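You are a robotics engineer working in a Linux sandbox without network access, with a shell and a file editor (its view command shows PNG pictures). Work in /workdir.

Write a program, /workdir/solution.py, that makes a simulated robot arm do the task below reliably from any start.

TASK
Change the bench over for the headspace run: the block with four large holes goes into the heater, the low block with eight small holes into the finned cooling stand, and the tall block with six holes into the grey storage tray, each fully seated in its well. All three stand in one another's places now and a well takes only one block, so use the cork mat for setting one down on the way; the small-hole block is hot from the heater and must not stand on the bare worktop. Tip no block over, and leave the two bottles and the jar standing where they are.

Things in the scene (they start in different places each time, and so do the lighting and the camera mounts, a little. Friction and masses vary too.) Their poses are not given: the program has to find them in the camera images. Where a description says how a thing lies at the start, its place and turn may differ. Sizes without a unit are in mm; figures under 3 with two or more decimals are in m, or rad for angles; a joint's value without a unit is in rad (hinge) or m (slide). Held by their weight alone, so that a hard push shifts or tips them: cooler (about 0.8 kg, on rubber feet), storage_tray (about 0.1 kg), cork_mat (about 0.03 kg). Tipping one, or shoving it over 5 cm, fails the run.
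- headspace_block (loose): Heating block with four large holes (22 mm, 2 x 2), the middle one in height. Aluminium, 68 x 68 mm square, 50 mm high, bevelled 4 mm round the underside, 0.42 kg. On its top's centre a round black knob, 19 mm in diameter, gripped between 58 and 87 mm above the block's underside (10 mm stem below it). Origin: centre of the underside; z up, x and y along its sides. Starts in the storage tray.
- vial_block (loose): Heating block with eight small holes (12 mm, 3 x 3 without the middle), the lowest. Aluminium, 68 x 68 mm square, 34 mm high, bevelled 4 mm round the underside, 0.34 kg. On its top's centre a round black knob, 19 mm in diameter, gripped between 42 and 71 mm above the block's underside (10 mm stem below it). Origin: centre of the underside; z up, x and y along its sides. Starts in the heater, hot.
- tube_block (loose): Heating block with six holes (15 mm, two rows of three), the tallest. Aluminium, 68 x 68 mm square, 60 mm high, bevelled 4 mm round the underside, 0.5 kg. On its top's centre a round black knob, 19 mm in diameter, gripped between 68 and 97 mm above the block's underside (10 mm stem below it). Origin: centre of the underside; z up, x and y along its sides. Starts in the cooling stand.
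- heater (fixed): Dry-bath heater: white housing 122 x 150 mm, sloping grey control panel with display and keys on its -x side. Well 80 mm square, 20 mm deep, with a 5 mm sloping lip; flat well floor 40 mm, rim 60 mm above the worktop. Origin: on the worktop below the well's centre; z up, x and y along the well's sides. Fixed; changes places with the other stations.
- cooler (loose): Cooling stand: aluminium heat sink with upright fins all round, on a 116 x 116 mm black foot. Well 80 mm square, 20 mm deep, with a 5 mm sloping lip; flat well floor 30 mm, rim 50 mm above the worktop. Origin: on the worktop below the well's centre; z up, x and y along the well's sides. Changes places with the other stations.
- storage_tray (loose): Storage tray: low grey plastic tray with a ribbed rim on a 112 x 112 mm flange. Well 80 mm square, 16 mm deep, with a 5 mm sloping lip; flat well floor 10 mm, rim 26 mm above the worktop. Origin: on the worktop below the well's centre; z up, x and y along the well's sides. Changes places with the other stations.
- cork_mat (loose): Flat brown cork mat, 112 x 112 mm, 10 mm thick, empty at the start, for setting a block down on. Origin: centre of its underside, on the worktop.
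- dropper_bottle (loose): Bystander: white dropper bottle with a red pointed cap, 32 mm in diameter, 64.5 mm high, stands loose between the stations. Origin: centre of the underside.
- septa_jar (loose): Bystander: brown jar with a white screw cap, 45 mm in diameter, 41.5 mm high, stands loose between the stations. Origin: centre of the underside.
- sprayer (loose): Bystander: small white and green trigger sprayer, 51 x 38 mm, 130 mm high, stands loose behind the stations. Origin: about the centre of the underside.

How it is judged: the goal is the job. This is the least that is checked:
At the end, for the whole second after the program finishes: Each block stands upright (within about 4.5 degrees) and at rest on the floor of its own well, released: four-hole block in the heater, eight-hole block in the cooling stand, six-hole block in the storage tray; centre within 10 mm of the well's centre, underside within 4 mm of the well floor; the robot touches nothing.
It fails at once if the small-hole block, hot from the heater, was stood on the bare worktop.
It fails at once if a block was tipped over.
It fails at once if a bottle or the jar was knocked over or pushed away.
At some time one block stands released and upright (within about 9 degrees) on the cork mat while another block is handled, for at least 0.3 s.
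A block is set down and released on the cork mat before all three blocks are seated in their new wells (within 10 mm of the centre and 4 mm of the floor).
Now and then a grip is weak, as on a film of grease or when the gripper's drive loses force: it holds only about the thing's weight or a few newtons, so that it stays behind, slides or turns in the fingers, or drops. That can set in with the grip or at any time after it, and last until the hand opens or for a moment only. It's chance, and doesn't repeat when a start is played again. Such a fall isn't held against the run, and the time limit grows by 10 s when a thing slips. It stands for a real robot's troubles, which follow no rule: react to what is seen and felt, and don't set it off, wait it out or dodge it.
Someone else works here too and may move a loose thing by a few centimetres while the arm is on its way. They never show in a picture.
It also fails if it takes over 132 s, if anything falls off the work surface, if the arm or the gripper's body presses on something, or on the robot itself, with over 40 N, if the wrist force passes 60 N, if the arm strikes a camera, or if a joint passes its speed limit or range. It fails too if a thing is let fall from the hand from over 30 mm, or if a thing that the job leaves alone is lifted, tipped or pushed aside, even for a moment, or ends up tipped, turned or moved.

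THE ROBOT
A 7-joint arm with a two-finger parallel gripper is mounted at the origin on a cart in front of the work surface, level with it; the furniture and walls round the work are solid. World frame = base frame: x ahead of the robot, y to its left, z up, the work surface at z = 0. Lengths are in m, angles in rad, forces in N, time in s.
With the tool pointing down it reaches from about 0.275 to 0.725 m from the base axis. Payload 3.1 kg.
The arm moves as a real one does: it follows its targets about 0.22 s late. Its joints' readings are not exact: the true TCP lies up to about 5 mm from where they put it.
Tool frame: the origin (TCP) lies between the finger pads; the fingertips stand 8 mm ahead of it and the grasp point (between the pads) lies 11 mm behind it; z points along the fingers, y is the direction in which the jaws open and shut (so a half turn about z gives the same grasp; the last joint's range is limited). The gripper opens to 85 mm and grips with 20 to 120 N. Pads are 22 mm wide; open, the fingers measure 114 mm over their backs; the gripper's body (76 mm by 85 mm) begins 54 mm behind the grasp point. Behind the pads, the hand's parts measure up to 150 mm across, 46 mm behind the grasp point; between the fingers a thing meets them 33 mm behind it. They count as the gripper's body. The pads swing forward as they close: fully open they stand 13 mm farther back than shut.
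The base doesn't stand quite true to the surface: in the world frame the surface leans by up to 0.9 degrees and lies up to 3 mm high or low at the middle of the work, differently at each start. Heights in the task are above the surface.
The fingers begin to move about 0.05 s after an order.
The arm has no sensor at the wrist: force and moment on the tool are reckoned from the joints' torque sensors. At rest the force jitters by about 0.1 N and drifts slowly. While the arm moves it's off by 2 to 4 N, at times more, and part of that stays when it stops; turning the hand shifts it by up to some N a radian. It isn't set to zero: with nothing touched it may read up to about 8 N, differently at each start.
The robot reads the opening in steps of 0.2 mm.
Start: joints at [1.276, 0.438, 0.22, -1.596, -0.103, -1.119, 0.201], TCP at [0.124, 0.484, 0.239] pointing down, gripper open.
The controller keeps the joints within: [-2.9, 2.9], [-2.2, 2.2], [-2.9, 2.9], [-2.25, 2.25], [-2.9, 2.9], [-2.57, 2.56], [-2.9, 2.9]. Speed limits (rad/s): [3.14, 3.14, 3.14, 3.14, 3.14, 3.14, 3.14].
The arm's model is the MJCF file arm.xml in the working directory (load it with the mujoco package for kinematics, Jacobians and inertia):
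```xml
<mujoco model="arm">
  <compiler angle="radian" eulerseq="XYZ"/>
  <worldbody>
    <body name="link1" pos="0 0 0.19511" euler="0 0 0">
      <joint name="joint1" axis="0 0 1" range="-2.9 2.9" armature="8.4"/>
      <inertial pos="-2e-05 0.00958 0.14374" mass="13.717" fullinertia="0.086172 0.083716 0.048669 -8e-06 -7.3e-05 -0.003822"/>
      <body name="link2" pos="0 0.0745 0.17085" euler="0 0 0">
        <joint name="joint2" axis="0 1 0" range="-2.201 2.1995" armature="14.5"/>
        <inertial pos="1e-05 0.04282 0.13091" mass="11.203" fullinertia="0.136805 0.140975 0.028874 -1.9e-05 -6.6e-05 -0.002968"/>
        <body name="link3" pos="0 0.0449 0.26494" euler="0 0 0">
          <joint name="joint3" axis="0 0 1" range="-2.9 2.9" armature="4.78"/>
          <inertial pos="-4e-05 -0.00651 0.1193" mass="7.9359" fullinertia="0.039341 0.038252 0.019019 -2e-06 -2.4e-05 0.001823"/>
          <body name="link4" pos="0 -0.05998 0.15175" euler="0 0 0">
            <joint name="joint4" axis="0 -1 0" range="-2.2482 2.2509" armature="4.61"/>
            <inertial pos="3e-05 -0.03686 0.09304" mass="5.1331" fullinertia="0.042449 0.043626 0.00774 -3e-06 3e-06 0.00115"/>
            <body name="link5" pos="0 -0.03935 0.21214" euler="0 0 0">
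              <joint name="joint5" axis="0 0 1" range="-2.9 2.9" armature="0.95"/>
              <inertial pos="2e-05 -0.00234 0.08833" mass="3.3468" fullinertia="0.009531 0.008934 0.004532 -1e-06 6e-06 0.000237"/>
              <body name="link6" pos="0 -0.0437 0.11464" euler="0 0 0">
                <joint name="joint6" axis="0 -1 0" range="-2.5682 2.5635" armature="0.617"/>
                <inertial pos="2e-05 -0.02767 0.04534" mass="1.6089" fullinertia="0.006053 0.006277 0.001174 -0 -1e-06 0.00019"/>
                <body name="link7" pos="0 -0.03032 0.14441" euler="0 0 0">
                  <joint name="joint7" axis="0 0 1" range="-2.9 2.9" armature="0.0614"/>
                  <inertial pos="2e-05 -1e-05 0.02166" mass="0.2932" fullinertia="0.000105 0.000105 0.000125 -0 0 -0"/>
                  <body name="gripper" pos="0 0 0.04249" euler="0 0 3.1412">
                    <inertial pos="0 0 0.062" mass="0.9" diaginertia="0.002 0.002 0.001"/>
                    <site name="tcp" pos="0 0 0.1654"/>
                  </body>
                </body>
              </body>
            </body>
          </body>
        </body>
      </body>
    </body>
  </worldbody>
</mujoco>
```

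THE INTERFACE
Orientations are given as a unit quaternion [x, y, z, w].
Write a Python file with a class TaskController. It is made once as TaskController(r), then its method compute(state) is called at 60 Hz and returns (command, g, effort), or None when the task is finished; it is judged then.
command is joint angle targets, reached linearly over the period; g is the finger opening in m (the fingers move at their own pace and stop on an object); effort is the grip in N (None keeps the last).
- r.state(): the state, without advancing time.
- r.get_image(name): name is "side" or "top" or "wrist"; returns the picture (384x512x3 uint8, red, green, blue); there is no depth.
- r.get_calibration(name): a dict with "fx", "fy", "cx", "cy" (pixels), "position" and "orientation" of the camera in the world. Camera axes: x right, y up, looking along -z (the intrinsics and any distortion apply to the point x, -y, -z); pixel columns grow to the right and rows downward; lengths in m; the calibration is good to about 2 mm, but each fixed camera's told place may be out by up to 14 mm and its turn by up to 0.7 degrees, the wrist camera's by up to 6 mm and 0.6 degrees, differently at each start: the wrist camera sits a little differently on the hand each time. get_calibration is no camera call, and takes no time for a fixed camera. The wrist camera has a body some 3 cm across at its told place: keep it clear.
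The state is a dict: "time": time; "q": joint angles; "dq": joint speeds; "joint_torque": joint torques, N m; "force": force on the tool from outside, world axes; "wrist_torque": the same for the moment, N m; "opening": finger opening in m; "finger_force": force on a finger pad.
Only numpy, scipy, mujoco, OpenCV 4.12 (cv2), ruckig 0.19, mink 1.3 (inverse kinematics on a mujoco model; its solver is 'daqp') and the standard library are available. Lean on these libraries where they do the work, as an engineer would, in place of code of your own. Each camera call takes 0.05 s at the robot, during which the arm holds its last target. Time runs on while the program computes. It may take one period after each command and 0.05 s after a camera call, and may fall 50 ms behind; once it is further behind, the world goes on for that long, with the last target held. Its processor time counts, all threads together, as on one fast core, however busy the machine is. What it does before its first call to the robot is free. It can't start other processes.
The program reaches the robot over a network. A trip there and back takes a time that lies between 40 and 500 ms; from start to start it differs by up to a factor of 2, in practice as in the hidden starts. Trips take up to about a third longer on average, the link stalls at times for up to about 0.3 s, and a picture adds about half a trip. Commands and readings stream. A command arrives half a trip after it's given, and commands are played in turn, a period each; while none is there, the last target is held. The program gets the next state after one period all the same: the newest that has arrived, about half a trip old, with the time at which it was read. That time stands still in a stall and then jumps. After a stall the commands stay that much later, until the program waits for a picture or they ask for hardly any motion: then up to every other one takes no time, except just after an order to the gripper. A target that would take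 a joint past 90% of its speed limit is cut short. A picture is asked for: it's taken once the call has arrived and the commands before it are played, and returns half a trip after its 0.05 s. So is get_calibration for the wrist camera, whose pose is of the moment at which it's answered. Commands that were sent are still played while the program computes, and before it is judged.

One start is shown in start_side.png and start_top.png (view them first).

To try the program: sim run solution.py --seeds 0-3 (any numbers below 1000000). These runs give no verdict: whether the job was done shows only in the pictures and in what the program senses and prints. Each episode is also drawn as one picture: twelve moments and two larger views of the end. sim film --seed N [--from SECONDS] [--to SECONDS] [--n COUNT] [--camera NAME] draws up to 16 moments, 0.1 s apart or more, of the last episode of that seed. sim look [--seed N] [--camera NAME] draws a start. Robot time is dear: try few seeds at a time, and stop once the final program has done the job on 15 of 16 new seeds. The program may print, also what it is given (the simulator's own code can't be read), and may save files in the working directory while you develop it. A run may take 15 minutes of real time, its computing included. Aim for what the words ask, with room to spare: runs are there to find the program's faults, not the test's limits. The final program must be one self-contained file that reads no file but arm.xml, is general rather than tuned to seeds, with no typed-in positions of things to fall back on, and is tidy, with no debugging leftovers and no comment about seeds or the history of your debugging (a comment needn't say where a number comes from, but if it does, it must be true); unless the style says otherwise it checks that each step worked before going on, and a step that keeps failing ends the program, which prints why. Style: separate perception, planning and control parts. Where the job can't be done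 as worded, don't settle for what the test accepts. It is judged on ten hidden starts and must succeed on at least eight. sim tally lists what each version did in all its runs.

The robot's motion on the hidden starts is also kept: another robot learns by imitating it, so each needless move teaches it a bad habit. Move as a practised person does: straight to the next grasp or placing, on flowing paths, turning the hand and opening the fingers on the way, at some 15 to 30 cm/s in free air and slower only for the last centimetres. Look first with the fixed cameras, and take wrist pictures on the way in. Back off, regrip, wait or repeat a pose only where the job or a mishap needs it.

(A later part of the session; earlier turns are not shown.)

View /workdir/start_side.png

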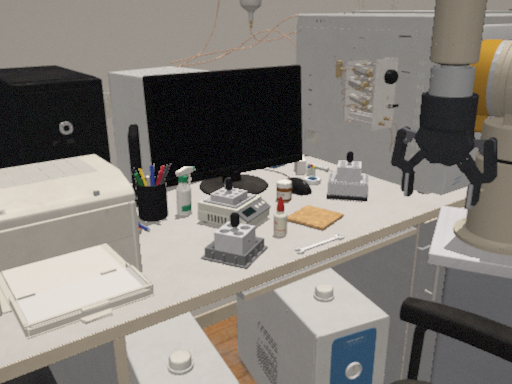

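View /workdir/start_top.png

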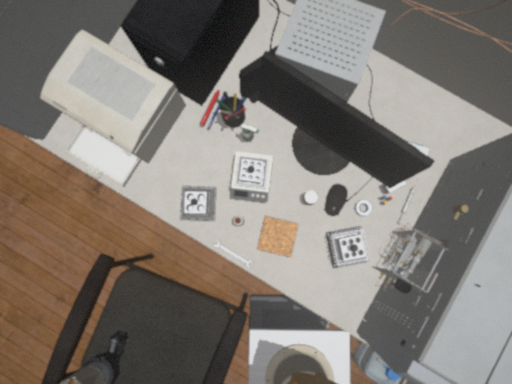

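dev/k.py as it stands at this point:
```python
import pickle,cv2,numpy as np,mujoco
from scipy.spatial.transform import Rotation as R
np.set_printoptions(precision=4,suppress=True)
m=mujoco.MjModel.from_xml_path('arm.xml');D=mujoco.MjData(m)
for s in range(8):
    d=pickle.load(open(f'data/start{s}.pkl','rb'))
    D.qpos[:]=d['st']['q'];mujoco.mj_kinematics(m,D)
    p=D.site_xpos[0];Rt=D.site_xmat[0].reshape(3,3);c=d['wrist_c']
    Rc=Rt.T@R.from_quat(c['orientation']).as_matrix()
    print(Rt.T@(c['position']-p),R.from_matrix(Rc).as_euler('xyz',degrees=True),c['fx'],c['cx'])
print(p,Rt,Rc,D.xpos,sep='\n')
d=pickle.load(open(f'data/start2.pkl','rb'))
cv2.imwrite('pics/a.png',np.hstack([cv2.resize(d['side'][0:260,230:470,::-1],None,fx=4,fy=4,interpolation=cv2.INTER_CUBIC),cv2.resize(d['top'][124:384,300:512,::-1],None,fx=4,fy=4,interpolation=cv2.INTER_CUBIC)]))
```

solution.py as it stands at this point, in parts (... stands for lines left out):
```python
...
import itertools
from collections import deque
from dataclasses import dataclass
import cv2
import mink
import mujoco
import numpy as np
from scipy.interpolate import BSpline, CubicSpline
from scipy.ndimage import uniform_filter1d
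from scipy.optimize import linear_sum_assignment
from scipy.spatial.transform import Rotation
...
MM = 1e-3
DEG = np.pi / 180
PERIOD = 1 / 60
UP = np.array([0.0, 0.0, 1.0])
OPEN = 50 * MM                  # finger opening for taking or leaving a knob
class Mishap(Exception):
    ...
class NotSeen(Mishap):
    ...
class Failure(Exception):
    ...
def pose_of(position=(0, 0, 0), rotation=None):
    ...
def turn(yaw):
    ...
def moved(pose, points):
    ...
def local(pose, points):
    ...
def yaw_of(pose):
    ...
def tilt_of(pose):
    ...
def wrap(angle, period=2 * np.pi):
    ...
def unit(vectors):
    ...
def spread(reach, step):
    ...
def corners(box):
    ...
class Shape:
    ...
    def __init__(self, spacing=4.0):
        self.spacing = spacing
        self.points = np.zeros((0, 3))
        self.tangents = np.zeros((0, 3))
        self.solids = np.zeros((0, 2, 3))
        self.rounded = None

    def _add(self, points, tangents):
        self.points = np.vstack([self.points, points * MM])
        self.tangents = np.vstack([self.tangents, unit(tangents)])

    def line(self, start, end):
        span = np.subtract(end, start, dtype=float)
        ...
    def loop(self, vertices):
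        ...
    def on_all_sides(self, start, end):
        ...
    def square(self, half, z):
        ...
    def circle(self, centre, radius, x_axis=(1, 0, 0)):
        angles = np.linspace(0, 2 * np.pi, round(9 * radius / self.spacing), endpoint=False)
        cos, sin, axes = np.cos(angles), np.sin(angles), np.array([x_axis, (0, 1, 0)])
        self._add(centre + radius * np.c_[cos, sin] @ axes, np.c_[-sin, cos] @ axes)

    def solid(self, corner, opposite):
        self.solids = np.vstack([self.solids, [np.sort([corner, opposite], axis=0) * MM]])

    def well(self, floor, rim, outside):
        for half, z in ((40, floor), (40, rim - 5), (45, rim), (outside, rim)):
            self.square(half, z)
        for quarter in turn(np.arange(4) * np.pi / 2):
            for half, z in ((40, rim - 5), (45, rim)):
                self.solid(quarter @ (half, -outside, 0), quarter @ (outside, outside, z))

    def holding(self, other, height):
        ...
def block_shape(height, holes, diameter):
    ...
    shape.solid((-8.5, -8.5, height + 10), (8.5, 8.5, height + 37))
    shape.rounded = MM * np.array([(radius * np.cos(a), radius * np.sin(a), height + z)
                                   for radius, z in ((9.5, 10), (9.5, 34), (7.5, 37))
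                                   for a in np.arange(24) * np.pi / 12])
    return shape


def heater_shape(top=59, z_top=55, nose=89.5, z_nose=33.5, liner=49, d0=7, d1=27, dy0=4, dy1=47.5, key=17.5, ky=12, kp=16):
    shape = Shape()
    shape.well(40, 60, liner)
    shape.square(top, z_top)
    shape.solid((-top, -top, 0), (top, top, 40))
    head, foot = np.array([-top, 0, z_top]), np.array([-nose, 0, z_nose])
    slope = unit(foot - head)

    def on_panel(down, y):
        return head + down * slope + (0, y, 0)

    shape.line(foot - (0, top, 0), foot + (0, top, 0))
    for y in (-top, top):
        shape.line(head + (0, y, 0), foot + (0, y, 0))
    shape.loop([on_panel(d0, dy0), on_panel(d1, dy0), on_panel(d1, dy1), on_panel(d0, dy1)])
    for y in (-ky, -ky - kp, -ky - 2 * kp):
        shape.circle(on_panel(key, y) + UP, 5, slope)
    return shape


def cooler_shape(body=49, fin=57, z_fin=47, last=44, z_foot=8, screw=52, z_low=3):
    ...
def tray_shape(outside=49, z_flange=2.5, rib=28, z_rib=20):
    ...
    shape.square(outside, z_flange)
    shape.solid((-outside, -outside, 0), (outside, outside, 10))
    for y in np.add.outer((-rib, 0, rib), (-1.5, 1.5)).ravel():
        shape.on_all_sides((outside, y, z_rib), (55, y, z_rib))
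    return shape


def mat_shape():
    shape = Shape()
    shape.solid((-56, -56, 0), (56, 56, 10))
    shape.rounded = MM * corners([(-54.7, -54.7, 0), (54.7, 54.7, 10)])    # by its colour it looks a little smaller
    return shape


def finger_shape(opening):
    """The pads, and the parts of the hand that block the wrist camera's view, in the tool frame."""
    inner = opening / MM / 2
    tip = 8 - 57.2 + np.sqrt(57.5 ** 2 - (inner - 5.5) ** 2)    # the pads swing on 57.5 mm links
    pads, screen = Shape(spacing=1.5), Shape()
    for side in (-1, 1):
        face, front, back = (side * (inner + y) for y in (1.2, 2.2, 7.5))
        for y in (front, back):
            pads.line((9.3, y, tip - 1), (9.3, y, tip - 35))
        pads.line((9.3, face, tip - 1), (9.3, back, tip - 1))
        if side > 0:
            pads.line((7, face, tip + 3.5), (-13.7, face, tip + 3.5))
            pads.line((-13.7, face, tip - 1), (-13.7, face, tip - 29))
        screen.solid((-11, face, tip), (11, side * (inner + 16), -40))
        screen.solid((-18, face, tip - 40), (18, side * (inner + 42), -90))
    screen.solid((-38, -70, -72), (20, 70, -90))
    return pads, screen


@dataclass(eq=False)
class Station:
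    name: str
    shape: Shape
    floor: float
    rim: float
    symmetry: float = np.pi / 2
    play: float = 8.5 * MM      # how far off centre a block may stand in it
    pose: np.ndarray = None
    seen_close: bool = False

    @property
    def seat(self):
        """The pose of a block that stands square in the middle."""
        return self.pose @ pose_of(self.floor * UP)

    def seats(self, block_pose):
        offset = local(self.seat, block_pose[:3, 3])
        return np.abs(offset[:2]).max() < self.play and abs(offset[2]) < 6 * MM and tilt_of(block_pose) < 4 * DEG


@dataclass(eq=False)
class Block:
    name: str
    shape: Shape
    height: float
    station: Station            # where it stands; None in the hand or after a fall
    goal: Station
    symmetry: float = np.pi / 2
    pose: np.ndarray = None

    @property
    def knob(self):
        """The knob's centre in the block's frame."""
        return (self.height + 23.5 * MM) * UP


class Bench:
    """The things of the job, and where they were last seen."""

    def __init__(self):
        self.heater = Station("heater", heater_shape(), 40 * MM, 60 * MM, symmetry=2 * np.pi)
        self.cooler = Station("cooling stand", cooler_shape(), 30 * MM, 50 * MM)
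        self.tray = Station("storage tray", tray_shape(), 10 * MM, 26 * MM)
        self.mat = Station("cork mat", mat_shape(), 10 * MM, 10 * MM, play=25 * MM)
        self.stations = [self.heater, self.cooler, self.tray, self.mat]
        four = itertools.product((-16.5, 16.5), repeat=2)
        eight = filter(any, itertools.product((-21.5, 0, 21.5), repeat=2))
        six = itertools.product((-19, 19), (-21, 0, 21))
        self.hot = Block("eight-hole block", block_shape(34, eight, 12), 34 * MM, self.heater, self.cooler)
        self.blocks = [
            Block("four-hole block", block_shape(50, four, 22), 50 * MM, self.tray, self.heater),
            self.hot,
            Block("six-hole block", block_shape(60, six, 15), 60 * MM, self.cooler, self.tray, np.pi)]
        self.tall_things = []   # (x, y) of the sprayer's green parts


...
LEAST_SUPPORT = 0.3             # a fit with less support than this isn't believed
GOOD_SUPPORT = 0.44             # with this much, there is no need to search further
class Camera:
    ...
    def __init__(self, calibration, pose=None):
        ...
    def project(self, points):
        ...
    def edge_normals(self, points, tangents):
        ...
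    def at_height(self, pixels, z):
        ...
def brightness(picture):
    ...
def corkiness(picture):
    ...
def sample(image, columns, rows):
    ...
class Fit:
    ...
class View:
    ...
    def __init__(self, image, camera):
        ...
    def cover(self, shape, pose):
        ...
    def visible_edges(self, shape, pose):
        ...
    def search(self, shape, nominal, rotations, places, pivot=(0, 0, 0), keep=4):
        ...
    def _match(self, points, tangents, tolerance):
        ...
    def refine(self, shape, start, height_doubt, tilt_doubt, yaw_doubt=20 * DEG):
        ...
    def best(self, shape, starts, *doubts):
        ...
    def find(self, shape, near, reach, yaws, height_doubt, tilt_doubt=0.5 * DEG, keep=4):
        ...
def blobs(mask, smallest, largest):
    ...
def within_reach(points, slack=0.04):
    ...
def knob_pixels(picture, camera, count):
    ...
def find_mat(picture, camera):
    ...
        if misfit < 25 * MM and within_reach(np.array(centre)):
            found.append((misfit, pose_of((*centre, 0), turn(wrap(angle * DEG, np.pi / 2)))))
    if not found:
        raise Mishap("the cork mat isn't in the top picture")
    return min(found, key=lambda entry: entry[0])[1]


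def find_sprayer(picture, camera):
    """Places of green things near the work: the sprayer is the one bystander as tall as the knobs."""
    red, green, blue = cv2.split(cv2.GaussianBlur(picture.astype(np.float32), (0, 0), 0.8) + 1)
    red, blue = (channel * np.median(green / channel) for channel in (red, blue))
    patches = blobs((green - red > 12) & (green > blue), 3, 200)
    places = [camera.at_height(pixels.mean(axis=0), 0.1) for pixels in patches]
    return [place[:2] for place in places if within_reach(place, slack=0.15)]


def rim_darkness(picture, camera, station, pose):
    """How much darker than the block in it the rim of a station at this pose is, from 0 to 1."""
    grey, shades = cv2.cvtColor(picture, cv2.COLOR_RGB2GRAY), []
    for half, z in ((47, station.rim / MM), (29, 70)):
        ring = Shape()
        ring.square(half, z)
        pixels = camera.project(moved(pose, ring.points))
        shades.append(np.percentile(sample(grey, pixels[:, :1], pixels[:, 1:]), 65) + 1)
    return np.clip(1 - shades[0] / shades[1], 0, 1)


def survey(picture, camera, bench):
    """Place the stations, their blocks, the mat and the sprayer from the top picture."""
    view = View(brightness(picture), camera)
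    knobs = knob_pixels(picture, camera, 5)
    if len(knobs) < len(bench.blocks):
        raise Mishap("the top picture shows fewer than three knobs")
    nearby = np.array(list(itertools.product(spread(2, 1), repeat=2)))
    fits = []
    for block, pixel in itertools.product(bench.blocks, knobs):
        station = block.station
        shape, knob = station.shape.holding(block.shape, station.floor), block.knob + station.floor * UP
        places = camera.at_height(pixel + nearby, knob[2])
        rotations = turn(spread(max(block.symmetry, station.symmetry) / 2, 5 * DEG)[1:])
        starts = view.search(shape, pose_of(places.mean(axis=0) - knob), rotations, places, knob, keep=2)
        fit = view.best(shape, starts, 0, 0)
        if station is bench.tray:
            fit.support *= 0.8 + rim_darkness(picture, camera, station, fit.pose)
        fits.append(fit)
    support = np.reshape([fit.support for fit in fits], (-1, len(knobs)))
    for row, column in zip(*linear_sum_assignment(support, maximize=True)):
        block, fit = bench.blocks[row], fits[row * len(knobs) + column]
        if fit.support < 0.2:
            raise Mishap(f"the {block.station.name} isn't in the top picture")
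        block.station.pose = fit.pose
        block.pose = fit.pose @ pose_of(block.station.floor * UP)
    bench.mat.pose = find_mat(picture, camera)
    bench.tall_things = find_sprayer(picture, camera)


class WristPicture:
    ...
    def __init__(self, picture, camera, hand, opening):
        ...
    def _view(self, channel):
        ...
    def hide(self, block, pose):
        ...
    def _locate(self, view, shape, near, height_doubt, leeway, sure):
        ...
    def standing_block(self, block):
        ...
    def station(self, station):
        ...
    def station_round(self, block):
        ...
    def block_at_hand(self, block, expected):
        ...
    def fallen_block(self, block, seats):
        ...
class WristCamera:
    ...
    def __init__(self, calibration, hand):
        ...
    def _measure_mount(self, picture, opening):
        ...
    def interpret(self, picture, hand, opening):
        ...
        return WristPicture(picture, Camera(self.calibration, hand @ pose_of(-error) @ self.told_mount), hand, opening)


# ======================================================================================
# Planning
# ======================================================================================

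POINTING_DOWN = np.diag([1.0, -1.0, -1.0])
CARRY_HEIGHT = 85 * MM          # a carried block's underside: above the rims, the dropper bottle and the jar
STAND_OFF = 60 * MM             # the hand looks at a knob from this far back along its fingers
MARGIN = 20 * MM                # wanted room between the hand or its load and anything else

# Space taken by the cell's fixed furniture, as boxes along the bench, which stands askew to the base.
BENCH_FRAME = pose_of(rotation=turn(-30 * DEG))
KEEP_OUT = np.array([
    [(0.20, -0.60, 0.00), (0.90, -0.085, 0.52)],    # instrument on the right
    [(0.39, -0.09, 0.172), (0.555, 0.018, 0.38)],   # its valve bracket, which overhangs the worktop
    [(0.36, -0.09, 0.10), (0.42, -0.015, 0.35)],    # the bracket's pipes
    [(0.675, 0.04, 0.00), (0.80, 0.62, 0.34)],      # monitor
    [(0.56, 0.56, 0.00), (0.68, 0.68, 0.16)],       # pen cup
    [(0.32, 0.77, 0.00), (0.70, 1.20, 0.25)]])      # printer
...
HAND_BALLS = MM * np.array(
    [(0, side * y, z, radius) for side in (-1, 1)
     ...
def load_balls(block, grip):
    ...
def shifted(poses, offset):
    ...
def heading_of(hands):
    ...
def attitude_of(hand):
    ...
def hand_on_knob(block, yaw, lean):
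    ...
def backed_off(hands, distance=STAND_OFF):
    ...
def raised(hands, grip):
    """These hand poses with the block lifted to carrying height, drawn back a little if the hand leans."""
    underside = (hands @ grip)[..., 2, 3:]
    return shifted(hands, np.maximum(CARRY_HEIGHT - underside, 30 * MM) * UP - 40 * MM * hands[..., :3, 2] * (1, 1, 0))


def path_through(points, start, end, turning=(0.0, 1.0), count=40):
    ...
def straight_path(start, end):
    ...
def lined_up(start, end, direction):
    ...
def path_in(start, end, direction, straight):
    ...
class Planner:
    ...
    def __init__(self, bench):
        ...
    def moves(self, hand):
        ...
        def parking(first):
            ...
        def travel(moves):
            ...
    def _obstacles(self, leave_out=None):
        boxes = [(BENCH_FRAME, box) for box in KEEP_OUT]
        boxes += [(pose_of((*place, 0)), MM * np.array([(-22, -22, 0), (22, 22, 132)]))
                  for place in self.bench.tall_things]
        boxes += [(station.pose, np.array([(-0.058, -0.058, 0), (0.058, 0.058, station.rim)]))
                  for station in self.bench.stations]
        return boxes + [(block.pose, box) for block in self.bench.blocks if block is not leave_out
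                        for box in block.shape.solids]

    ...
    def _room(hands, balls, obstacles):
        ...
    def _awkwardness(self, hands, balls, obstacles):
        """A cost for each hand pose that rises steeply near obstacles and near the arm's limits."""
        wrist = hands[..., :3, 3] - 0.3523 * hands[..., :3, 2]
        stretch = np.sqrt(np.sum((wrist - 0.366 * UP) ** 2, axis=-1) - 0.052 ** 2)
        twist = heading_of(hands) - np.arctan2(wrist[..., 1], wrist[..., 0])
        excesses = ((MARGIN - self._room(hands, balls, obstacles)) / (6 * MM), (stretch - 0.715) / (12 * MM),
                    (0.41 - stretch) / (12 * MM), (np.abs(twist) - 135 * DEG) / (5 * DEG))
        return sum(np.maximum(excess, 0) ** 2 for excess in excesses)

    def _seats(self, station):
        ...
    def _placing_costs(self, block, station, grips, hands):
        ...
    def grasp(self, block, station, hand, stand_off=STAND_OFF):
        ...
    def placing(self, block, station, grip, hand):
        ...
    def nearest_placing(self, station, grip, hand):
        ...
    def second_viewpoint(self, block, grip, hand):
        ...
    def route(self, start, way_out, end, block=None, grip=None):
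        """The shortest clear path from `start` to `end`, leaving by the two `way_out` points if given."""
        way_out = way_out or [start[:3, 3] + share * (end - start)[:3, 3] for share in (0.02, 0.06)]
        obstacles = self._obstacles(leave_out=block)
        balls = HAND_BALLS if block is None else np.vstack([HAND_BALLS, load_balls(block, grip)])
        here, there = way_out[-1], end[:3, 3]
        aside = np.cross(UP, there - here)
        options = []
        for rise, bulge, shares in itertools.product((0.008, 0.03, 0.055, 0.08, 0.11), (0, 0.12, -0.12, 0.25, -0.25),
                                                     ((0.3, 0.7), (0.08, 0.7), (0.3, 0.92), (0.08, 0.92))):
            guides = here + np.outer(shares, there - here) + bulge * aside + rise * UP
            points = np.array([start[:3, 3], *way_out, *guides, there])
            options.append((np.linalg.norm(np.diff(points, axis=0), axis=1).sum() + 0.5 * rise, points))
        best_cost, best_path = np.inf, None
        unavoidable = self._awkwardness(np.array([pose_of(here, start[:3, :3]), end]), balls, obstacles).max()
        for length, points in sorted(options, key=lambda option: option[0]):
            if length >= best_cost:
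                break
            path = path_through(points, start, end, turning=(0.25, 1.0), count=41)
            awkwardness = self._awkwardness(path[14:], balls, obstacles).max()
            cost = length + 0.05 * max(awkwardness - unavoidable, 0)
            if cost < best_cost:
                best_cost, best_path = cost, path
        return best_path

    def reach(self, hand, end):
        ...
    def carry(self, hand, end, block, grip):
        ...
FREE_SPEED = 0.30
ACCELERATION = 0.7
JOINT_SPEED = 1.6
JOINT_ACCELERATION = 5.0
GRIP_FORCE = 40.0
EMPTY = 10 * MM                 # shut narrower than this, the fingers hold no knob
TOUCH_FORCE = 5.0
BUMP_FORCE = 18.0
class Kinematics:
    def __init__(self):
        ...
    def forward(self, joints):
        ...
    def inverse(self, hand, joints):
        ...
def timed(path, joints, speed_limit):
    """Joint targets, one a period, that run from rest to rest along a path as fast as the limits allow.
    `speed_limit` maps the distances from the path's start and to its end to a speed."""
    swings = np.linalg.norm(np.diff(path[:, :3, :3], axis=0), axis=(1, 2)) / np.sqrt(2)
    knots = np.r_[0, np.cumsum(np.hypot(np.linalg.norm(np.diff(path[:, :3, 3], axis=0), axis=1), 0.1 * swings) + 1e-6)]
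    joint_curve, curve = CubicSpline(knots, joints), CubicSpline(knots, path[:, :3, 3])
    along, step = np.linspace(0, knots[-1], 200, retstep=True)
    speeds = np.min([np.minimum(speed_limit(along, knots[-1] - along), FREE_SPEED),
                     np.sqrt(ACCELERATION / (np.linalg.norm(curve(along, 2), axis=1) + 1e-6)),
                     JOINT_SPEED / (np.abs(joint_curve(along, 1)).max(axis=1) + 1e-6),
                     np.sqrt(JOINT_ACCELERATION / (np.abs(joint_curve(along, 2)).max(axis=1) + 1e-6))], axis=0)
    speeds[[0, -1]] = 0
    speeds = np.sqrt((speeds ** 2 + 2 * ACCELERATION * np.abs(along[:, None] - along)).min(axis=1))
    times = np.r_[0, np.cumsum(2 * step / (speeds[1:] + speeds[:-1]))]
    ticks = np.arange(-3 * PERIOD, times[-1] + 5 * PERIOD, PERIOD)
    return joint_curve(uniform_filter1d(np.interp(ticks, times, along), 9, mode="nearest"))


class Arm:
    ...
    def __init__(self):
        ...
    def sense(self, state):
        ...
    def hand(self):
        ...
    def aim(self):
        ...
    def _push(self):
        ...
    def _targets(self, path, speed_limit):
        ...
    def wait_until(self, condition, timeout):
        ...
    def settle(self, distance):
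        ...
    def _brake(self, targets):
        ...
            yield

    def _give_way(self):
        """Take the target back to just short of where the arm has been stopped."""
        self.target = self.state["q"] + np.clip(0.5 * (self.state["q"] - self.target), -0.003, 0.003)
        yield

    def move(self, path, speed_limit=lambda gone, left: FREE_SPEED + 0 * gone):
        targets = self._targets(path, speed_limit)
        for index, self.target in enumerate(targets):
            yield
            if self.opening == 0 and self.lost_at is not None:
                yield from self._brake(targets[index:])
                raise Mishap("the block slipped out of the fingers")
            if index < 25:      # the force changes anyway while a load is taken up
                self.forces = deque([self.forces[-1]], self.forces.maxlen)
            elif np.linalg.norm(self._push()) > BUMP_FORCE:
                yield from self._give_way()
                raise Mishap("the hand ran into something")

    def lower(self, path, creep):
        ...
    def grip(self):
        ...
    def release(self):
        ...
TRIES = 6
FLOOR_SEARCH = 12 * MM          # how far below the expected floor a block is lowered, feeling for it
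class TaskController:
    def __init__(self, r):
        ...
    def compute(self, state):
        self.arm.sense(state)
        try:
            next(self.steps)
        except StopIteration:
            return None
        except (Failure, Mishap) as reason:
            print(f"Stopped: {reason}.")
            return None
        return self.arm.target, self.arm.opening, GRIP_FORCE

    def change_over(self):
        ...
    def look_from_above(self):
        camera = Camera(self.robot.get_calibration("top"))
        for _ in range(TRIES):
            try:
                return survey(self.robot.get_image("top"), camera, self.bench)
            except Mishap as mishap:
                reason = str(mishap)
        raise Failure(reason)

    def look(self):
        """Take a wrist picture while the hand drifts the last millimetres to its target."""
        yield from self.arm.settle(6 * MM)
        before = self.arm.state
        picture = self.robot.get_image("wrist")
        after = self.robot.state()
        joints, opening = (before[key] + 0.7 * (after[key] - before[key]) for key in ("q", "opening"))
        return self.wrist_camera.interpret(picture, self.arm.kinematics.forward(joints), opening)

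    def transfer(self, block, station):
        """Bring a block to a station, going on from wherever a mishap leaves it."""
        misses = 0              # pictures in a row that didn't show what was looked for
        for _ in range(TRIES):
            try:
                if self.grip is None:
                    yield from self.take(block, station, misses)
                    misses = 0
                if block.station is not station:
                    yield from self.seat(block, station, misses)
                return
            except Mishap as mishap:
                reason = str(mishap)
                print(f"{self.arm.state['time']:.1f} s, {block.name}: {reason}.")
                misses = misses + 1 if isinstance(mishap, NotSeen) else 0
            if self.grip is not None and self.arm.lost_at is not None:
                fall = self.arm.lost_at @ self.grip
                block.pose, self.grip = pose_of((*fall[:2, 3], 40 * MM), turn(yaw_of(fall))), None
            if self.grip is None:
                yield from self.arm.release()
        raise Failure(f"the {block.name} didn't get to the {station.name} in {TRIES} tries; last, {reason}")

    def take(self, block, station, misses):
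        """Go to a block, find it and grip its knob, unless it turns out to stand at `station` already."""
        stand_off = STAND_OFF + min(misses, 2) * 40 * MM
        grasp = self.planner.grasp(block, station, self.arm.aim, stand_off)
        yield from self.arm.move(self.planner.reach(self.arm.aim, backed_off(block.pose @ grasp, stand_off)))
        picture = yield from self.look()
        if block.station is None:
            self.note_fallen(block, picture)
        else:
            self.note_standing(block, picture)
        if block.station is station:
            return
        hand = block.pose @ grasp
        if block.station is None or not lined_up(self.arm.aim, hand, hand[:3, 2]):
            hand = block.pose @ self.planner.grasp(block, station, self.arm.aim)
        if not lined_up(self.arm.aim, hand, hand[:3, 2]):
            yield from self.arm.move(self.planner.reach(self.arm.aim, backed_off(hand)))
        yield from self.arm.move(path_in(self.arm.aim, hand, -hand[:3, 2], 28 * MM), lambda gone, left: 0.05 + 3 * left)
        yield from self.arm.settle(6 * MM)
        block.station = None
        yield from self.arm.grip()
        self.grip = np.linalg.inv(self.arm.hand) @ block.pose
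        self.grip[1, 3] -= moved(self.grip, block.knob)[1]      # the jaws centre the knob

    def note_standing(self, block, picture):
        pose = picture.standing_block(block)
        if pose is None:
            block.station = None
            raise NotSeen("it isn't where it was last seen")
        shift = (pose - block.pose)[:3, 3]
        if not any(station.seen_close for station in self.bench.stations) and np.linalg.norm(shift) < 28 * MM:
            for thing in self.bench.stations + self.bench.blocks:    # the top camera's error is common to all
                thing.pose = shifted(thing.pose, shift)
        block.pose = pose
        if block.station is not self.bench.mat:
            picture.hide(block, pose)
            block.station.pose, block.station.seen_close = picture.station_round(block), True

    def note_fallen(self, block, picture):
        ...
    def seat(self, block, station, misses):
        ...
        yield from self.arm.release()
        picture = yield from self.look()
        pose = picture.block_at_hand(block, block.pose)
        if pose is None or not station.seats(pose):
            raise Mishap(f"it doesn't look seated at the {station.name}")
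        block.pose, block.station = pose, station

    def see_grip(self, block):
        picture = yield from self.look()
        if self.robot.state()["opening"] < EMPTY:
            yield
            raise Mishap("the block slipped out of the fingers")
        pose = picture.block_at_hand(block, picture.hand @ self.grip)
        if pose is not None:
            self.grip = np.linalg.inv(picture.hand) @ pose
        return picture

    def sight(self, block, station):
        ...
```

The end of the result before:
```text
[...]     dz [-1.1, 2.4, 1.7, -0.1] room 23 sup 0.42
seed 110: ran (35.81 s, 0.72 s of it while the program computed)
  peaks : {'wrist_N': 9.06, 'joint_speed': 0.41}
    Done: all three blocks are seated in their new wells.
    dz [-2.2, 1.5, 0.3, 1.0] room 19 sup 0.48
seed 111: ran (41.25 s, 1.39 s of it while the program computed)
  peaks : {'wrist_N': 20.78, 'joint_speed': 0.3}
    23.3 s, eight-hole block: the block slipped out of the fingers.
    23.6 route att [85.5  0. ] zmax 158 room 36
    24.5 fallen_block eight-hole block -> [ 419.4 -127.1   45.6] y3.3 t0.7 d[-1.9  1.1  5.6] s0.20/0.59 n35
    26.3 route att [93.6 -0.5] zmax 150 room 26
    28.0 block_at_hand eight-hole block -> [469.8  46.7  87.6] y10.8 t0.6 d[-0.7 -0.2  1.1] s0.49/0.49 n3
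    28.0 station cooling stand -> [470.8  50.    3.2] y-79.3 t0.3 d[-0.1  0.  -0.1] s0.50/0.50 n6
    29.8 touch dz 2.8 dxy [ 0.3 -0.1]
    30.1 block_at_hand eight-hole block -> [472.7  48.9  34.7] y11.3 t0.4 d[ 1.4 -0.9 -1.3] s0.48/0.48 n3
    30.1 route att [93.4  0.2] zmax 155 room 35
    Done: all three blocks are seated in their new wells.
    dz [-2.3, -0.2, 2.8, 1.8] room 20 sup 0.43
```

```bash
cd /workdir; grep -e route -e station data/out106.txt; ls pics | tail -22 | xargs
```

View /workdir/pics/film_43_106.png

```text
    0.0 route att [75.7 -0. ] zmax 234 room 36
    3.4 station_round six-hole block -> [440.2   8.6  -1.2] y-7.5 t0.6 d[-1.7  2.1 -1.6] s0.51/0.51 n3
    5.1 route att [66.2 -0. ] zmax 176 room 22
    7.6 station cork mat -> [598.1 353.6   5.9] y-17.1 t0.1 d[-5.5  7.9  5.6] s0.21/0.77 n6
    10.2 route att [66.8 -0. ] zmax 163 room 35
    12.1 station_round eight-hole block -> [598.7 167.4   2.3] y-1.4 t0.8 d[-3.1  8.   1.9] s0.70/0.70 n3
    13.5 route att [60.6 -0.6] zmax 150 room 29
    15.5 station cooling stand -> [439.7   9.9  -1.6] y-7.6 t0.9 d[-0.5  1.3 -0.4] s0.50/0.50 n6
    17.5 route att [75.6 30. ] zmax 150 room 18
    19.5 station_round four-hole block -> [ 382.8 -197.7   -3. ] y-10.5 t0.5 d[-0.6  1.  -3.3] s0.53/0.53 n3
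    21.0 route att [84.5 29.5] zmax 170 room 2
    23.8 station heater -> [600.3 168.5   2.6] y-1.4 t1.3 d[1.6 1.1 0.3] s0.60/0.60 n6
    26.1 route att [144.1  30. ] zmax 173 room 34
    29.5 route att [60.5 29.6] zmax 202 room 6
    33.0 station storage tray -> [ 382.1 -197.7   -2.4] y-11.4 t0.3 d[-0.7 -0.   0.6] s0.57/0.57 n6
film_37_100.png film_38_101.png film_39_102.png film_40_103.png film_41_104.png film_42_105.png film_43_106.png film_44_107.png film_45_108.png film_46_109.png film_47_110.png film_48_111.png look_1.png look_2.png look_3.png look_4.png m0.png m1.png m2.png m3.png m4.png m5.png
```

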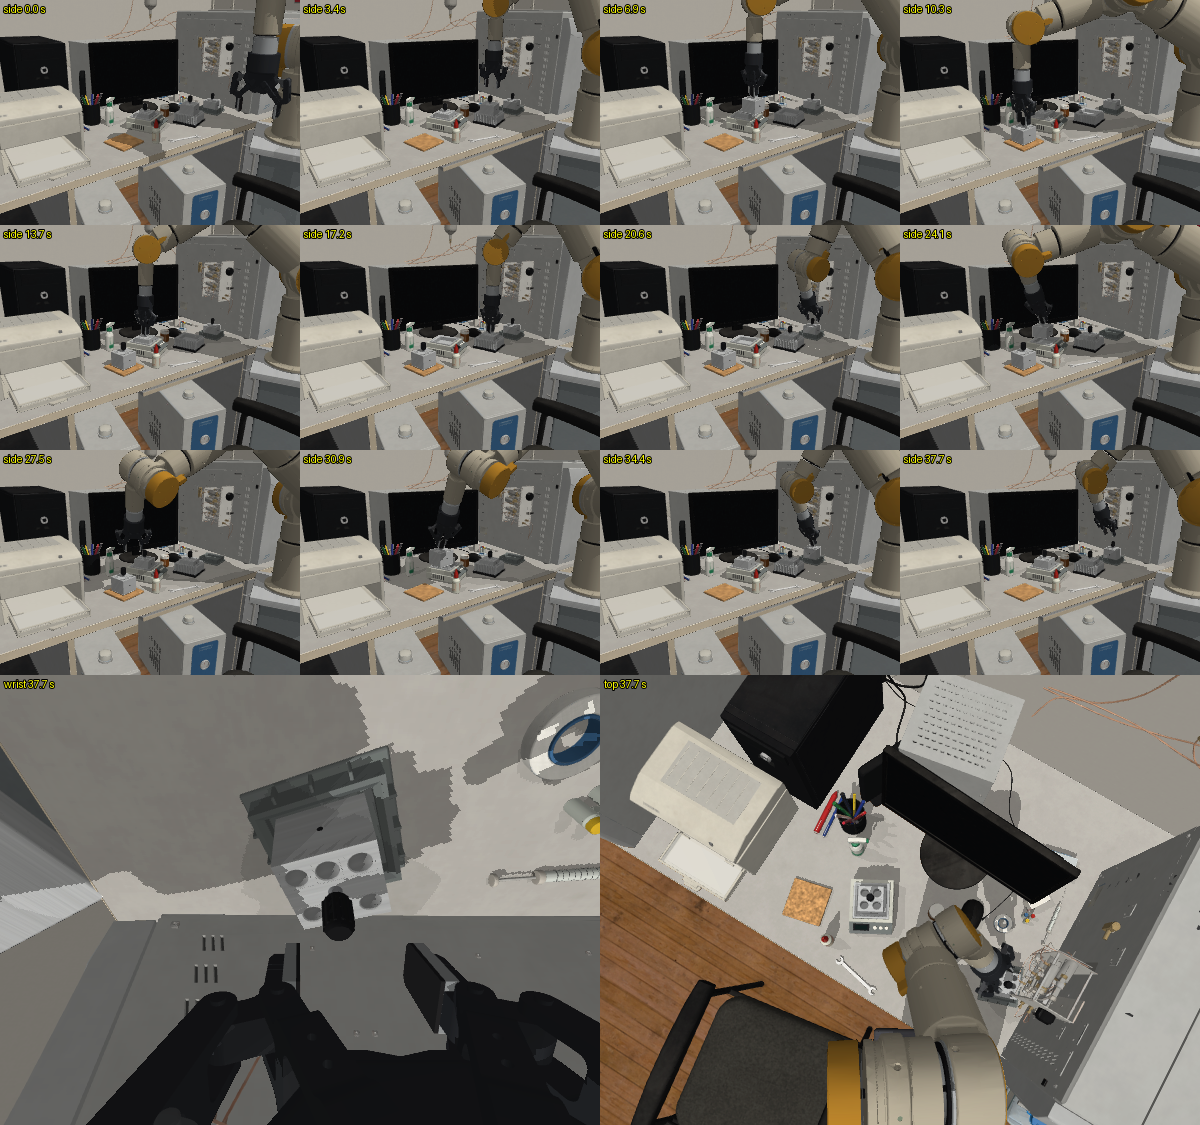

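```bash
cd /workdir; python - <<'E'
exec(open('dev/ed.py').read())
def cut(f,a,b,new):
    s=open('src/'+f).read();i=s.index(a);j=s.index(b,i);open('src/'+f,'w').write(s[:i]+new+s[j:])
cut('a_head.py','def heater_shape','def mat_shape','''def heater_shape():
    shape = Shape()
    shape.well(floor=40, rim=60)
    shape.square(59, 55)                                        # top of the housing
    shape.solid((-59, -59, 0), (59, 59, 40))
    slope = unit(np.array([-30.5, 0, -21.5]))

    def on_panel(down, y):
        return (-59, y, 55) + down * slope

    shape.line(on_panel(37.3, -59), on_panel(37.3, 59))
    for y in (-59, 59):
        shape.line(on_panel(0, y), on_panel(37.3, y))
    shape.loop([on_panel(7, 4), on_panel(27, 4), on_panel(27, 47.5), on_panel(7, 47.5)])    # display
    for y in (-12, -28, -44):                                   # keys
        shape.circle(on_panel(17.5, y) + UP, 5, slope)
    return shape


def cooler_shape():
    shape = Shape()
    shape.well(floor=30, rim=50)
    for z in (3, 8):                                            # foot
        shape.square(58, z)
    shape.solid((-58, -58, 0), (58, 58, 8))
    for x, y in itertools.product((-52, 52), repeat=2):         # screws
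        shape.circle((x, y, 10), 4)
    shape.spacing = 12.0
    for y in np.add.outer(np.linspace(-44, 44, 12), (-1.2, 1.2)).ravel():   # fins
        shape.on_all_sides((49, y, 47), (57, y, 47))
        shape.on_all_sides((57, y, 8), (57, y, 47))
    shape.solid((-56, -44, 0), (56, 44, 40))
    shape.solid((-44, -56, 0), (44, 56, 40))
    return shape


def tray_shape():
    shape = Shape()
    shape.well(floor=10, rim=26)
    for half in (49, 56):                                       # flange
        shape.square(half, 2.5)
    shape.solid((-49, -49, 0), (49, 49, 10))
    for y in np.add.outer((-28, 0, 28), (-1.5, 1.5)).ravel():   # ribs
        shape.on_all_sides((49, y, 20), (55, y, 20))
    return shape


''')
ed('a_head.py','def well(self, floor, rim, outside):','def well(self, floor, rim, outside=49):',
"        self.tall_things = []   # (x, y) of the sprayer's green parts","        self.bottles = []",
'class Bench:','''@dataclass(eq=False)
class Bottle:
    """A bystander, or a part of one, that is tall enough to be in the way."""
    pose: np.ndarray
    box: np.ndarray


class Bench:''','    seen_close: bool = False','    seen_close: bool = False    # its height has been measured with the wrist camera')
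cut('c_survey.py','def find_sprayer','def rim_darkness','''def find_bottles(picture, camera):
    """The sprayer, by its green parts, and the dropper bottle, by its red cap."""
    red, green, blue = cv2.split(cv2.GaussianBlur(picture.astype(np.float32), (0, 0), 0.8) + 1)
    red, blue = (channel * np.median(green / channel) for channel in (red, blue))
    kinds = (((green - red > 12) & (green > blue), 22 * MM, 135 * MM),
             ((red - green > 20) & (red - green > 3 * np.abs(green - blue)), 16 * MM, 78 * MM))
    bottles = []
    for mask, half, height in kinds:
        for pixels in blobs(mask, 3, 80):
            place = camera.at_height(pixels.mean(axis=0), 0.75 * height) * (1, 1, 0)
            if within_reach(place, slack=0.15):
                bottles.append(Bottle(pose_of(place), np.array([(-half, -half, 0), (half, half, height)])))
    return bottles


''')
ed('c_survey.py','bench.tall_things = find_sprayer(','bench.bottles = find_bottles(','the mat and the sprayer','the mat and the bottles')
cut('e_plan.py','        boxes += [(pose_of((*place','        boxes += [(station','        boxes += [(bottle.pose, bottle.box) for bottle in self.bench.bottles]\n')
ed('e_plan.py','- 40 * MM * hands','- 55 * MM * hands',
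'''        unavoidable = self._awkwardness(np.array([pose_of(here, start[:3, :3]), end]), balls, obstacles).max()
''','''        at_ends = self._awkwardness(np.array([pose_of(here, start[:3, :3]), end]), balls, obstacles)
''','''            awkwardness = self._awkwardness(path[14:], balls, obstacles).max()
            cost = length + 0.05 * max(awkwardness - unavoidable, 0)
''','''            free = path[len(path) // 3:]        # what follows the way out
            near_ends = np.linalg.norm(free[:, None, :3, 3] - (here, there), axis=2) < 30 * MM
            unavoidable = (near_ends * at_ends).max(axis=1)
            cost = length + 0.05 * max((self._awkwardness(free, balls, obstacles) - unavoidable).max(), 0)
''',', count=41)',')','count=40)','count=42)','0.3523 * hands','WRIST_TO_TCP * hands','wrist - 0.366 * UP','wrist - SHOULDER','0.052 ** 2','WRIST_OFFSET ** 2',
'POINTING_DOWN = np','SHOULDER = 0.366 * UP\nWRIST_TO_TCP = 0.3523\nWRIST_OFFSET = 0.052            # the wrist lies this far beside the arm\'s plane\nPOINTING_DOWN = np')
ed('g_task.py','self.bench.stations + self.bench.blocks:    # the top camera\'s error is common to all','self.bench.stations + self.bench.blocks + self.bench.bottles:',
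'            for thing in','            # The top camera\'s error is common to all that it saw.\n            for thing in',
'''NotSeen) else 0
''','''NotSeen) else 0
            if misses == LOOKS:
                break
''','min(misses, 2)','misses',' in {TRIES} tries; last, {reason}',': {reason}','TRIES = 6\n','TRIES = 6                       # at each move\nLOOKS = 3                       # in a row for one thing\n',
'''        for _ in range(TRIES):
            try:
                return survey''','''        for _ in range(LOOKS):
            try:
                return survey''',
'''        if self.robot.state()["opening"] < EMPTY:
            yield
''','''        if self.arm.lost_at is not None:
''','''        after = self.robot.state()
''','''        after = self.robot.state()
        self.arm.sense(after)
''','''    def see_grip(self, block):
''','''    def see_grip(self, block):
        """Take a picture and update from it how the block sits in the fingers."""
''')
ed('f_ctrl.py','FREE_SPEED + 0 * gone):\n','FREE_SPEED):\n        """Follow a path; stop if the load is lost or something is hit."""\n','np.minimum(speed_limit(along, knots[-1] - along), FREE_SPEED)','np.minimum(speed_limit(along, knots[-1] - along), np.full_like(along, FREE_SPEED))')
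ed('a_head.py','''    def _add(self''','''    def _add(self''')
E
cat > dev/t11.py <<'E'
exec(open('dev/v.py').read())
for s in range(16):
    d=pickle.load(open(f'data/start{s}.pkl','rb'));B=Bench();survey(d['top'],Camera(d['top_c']),B);P=Planner(B);A=Arm();A.sense(d['st']);out=[];tm=0
    def go(p,balls,b):
        T=A._targets(p,lambda a,b:.3);A.target=T[-1];assert np.linalg.norm((A.aim-p[-1])[:3,3])<1e-3
        if balls is not None: out.append('%d/%d'%(1e3*P._room(p[14:],balls,P._obstacles(b)).min(),1e3*p[:,2,3].max()))
    for b,st in P.moves(A.aim):
        g=P.grasp(b,st,A.aim);h=b.pose@g;go(P.reach(A.aim,backed_off(h)),HAND_BALLS,None);go(straight_path(A.aim,h),None,None);gr=np.linalg.inv(g)
        t=time.process_time();e=P.placing(b,st,gr,A.aim);go(P.carry(A.aim,raised(e,gr),b,gr),np.vstack([HAND_BALLS,load_balls(b,gr)]),b);tm=max(tm,time.process_time()-t);go(straight_path(A.aim,e),None,None);b.pose=e@gr;b.station=st
    print(s,*out,'%.2f'%tm,[(x.pose[:2,3]*100).round().tolist() for x in B.bottles if x.box[1,2]<.1],len(B.bottles))
E
python dev/t11.py; cat src/*.py > solution.py; awk 'length>120' solution.py; sed -n '/^# The task/,$p' solution.py
```

```text
0 35/239 20/175 32/159 30/149 32/150 24/164 31/172 58/174 0.02 [[57.0, -28.0], [54.0, 27.0]] 4
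1 35/239 34/164 32/165 26/178 33/158 20/152 33/149 18/164 0.04 [[56.0, -26.0], [50.0, 21.0]] 4
2 32/239 22/200 31/155 30/153 35/147 24/165 30/172 18/174 0.04 [[83.0, 25.0], [58.0, -28.0], [50.0, 22.0]] 5
3 36/233 23/199 33/158 22/173 34/149 24/164 30/172 29/196 0.04 [[84.0, 19.0], [82.0, 23.0], [57.0, -29.0], [53.0, 21.0]] 6
4 27/235 22/196 32/159 17/150 33/150 24/211 30/172 28/174 0.04 [[55.0, -27.0], [44.0, 13.0]] 5
5 35/233 20/190 35/166 34/174 33/159 30/148 31/148 24/169 0.04 [[84.0, 20.0], [82.0, 24.0], [56.0, -28.0], [47.0, 14.0]] 6
6 35/239 28/164 31/166 23/174 32/159 20/148 32/149 19/186 0.03 [[84.0, 20.0], [82.0, 24.0], [57.0, -29.0], [48.0, 28.0]] 6
7 35/235 18/164 31/166 29/174 33/159 30/148 30/149 24/164 0.03 [[85.0, 20.0], [82.0, 24.0], [57.0, -28.0], [54.0, 21.0]] 6
8 35/239 16/210 33/166 40/174 26/159 16/150 33/150 18/166 0.06 [[84.0, 19.0], [82.0, 23.0], [57.0, -29.0], [44.0, 14.0]] 6
9 36/239 33/168 35/166 40/174 32/159 30/149 34/150 24/214 0.04 [[84.0, 25.0], [58.0, -27.0], [54.0, 27.0]] 5
10 36/235 17/165 33/163 22/200 32/154 30/153 35/147 19/164 0.03 [[84.0, 20.0], [82.0, 24.0], [57.0, -27.0], [52.0, 19.0]] 6
11 36/235 20/174 32/157 30/199 31/145 24/169 27/168 58/174 0.05 [[82.0, 20.0], [80.0, 24.0], [55.0, -28.0], [49.0, 23.0]] 7
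12 35/235 36/164 33/166 20/197 26/159 33/196 32/150 19/188 0.05 [[84.0, 21.0], [82.0, 25.0], [57.0, -27.0], [49.0, 22.0]] 6
13 35/233 62/164 31/166 40/174 31/159 27/148 31/149 18/164 0.03 [[84.0, 25.0], [58.0, -27.0], [55.0, 24.0]] 5
14 36/239 62/164 33/162 20/200 32/155 30/153 34/147 22/165 0.03 [[84.0, 22.0], [82.0, 26.0], [66.0, 37.0], [57.0, -27.0]] 7
15 35/233 39/174 31/159 30/148 31/148 21/190 31/167 29/179 0.04 [[84.0, 21.0], [82.0, 25.0], [65.0, 8.0], [57.0, -27.0]] 6
# The task
# ======================================================================================

TRIES = 6                       # at each move
LOOKS = 3                       # in a row for one thing
FLOOR_SEARCH = 12 * MM          # how far below the expected floor a block is lowered, feeling for it


class TaskController:
    def __init__(self, r):
        self.robot = r
        self.bench = Bench()
        self.planner = Planner(self.bench)
        self.arm = Arm()
        self.wrist_camera = None
        self.grip = None        # the held block's pose in the tool frame
        self.steps = self.change_over()

    def compute(self, state):
        self.arm.sense(state)
        try:
            next(self.steps)
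        except StopIteration:
            return None
        except (Failure, Mishap) as reason:
            print(f"Stopped: {reason}.")
            return None
        return self.arm.target, self.arm.opening, GRIP_FORCE

    def change_over(self):
        self.wrist_camera = WristCamera(self.robot.get_calibration("wrist"), self.arm.hand)
        self.look_from_above()
        for block, station in self.planner.moves(self.arm.hand):
            yield from self.transfer(block, station)
        yield from self.arm.move(straight_path(self.arm.aim, backed_off(self.arm.aim)))
        print("Done: all three blocks are seated in their new wells.")

    def look_from_above(self):
        camera = Camera(self.robot.get_calibration("top"))
        for _ in range(LOOKS):
            try:
                return survey(self.robot.get_image("top"), camera, self.bench)
            except Mishap as mishap:
                reason = str(mishap)
        raise Failure(reason)

    def look(self):
        """Take a wrist picture while the hand drifts the last millimetres to its target."""
        yield from self.arm.settle(6 * MM)
        before = self.arm.state
        picture = self.robot.get_image("wrist")
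        after = self.robot.state()
        self.arm.sense(after)
        joints, opening = (before[key] + 0.7 * (after[key] - before[key]) for key in ("q", "opening"))
        return self.wrist_camera.interpret(picture, self.arm.kinematics.forward(joints), opening)

    def transfer(self, block, station):
        """Bring a block to a station, going on from wherever a mishap leaves it."""
        misses = 0              # pictures in a row that didn't show what was looked for
        for _ in range(TRIES):
            try:
                if self.grip is None:
                    yield from self.take(block, station, misses)
                    misses = 0
                if block.station is not station:
                    yield from self.seat(block, station, misses)
                return
            except Mishap as mishap:
                reason = str(mishap)
                print(f"{self.arm.state['time']:.1f} s, {block.name}: {reason}.")
                misses = misses + 1 if isinstance(mishap, NotSeen) else 0
            if misses == LOOKS:
                break
            if self.grip is not None and self.arm.lost_at is not None:
                fall = self.arm.lost_at @ self.grip
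                block.pose, self.grip = pose_of((*fall[:2, 3], 40 * MM), turn(yaw_of(fall))), None
            if self.grip is None:
                yield from self.arm.release()
        raise Failure(f"the {block.name} didn't get to the {station.name}: {reason}")

    def take(self, block, station, misses):
        """Go to a block, find it and grip its knob, unless it turns out to stand at `station` already."""
        stand_off = STAND_OFF + misses * 40 * MM
        grasp = self.planner.grasp(block, station, self.arm.aim, stand_off)
        yield from self.arm.move(self.planner.reach(self.arm.aim, backed_off(block.pose @ grasp, stand_off)))
        picture = yield from self.look()
        if block.station is None:
            self.note_fallen(block, picture)
        else:
            self.note_standing(block, picture)
        if block.station is station:
            return
        hand = block.pose @ grasp
        if block.station is None or not lined_up(self.arm.aim, hand, hand[:3, 2]):
            hand = block.pose @ self.planner.grasp(block, station, self.arm.aim)
        if not lined_up(self.arm.aim, hand, hand[:3, 2]):
            yield from self.arm.move(self.planner.reach(self.arm.aim, backed_off(hand)))
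        yield from self.arm.move(path_in(self.arm.aim, hand, -hand[:3, 2], 28 * MM), lambda gone, left: 0.05 + 3 * left)
        yield from self.arm.settle(6 * MM)
        block.station = None
        yield from self.arm.grip()
        self.grip = np.linalg.inv(self.arm.hand) @ block.pose
        self.grip[1, 3] -= moved(self.grip, block.knob)[1]      # the jaws centre the knob

    def note_standing(self, block, picture):
        pose = picture.standing_block(block)
        if pose is None:
            block.station = None
            raise NotSeen("it isn't where it was last seen")
        shift = (pose - block.pose)[:3, 3]
        if not any(station.seen_close for station in self.bench.stations) and np.linalg.norm(shift) < 28 * MM:
            # The top camera's error is common to all that it saw.
            for thing in self.bench.stations + self.bench.blocks + self.bench.bottles:
                thing.pose = shifted(thing.pose, shift)
        block.pose = pose
        if block.station is not self.bench.mat:
            picture.hide(block, pose)
            block.station.pose, block.station.seen_close = picture.station_round(block), True

    def note_fallen(self, block, picture):
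        pose = picture.fallen_block(block, [station.seat for station in self.bench.stations])
        if pose is None:
            raise NotSeen("it can't be seen standing anywhere near")
        block.pose = pose
        block.station = next((station for station in self.bench.stations if station.seats(pose)), None)

    def seat(self, block, station, misses):
        """Carry the held block to a station, lower it on to the floor, let go and check it."""
        above = raised(self.planner.placing(block, station, self.grip, self.arm.aim), self.grip)
        if misses:
            above = self.planner.second_viewpoint(block, self.grip, above)
        path = self.planner.carry(self.arm.aim, above, block, self.grip)
        yield from self.arm.move(path, lambda gone, left: 0.03 + 5 * gone)
        hand = yield from self.sight(block, station)
        if not lined_up(self.arm.aim, raised(hand, self.grip), UP):
            above = raised(self.planner.placing(block, station, self.grip, self.arm.aim), self.grip)
            yield from self.arm.move(self.planner.carry(self.arm.aim, above, block, self.grip))
            hand = yield from self.sight(block, station)

        straight = FLOOR_SEARCH + station.rim - station.floor + 5 * MM
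        path = path_in(self.arm.aim, shifted(hand, -FLOOR_SEARCH * UP), UP, straight)
        yield from self.arm.lower(path, creep=FLOOR_SEARCH + 1.5 * MM)
        if not station.seats(self.arm.hand @ self.grip):
            yield from self.see_grip(block)     # it may only have slid in the fingers
            if not station.seats(self.arm.hand @ self.grip):
                station.seen_close = False
                raise Mishap(f"it caught on the way down to the {station.name}")

        block.pose, self.grip = self.arm.hand @ self.grip, None
        yield from self.arm.release()
        picture = yield from self.look()
        pose = picture.block_at_hand(block, block.pose)
        if pose is None or not station.seats(pose):
            raise Mishap(f"it doesn't look seated at the {station.name}")
        block.pose, block.station = pose, station

    def see_grip(self, block):
        """Take a picture and update from it how the block sits in the fingers."""
        picture = yield from self.look()
        if self.arm.lost_at is not None:
            raise Mishap("the block slipped out of the fingers")
        pose = picture.block_at_hand(block, picture.hand @ self.grip)
        if pose is not None:
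            self.grip = np.linalg.inv(picture.hand) @ pose
        return picture

    def sight(self, block, station):
        """Find the held block and the station below it in one picture; returns the hand's pose for seating it."""
        picture = yield from self.see_grip(block)
        picture.hide(block, picture.hand @ self.grip)
        pose = picture.station(station)
        if pose is None:
            raise NotSeen(f"the {station.name} can't be seen")
        station.pose = pose
        return self.planner.nearest_placing(station, self.grip, self.arm.aim)
```

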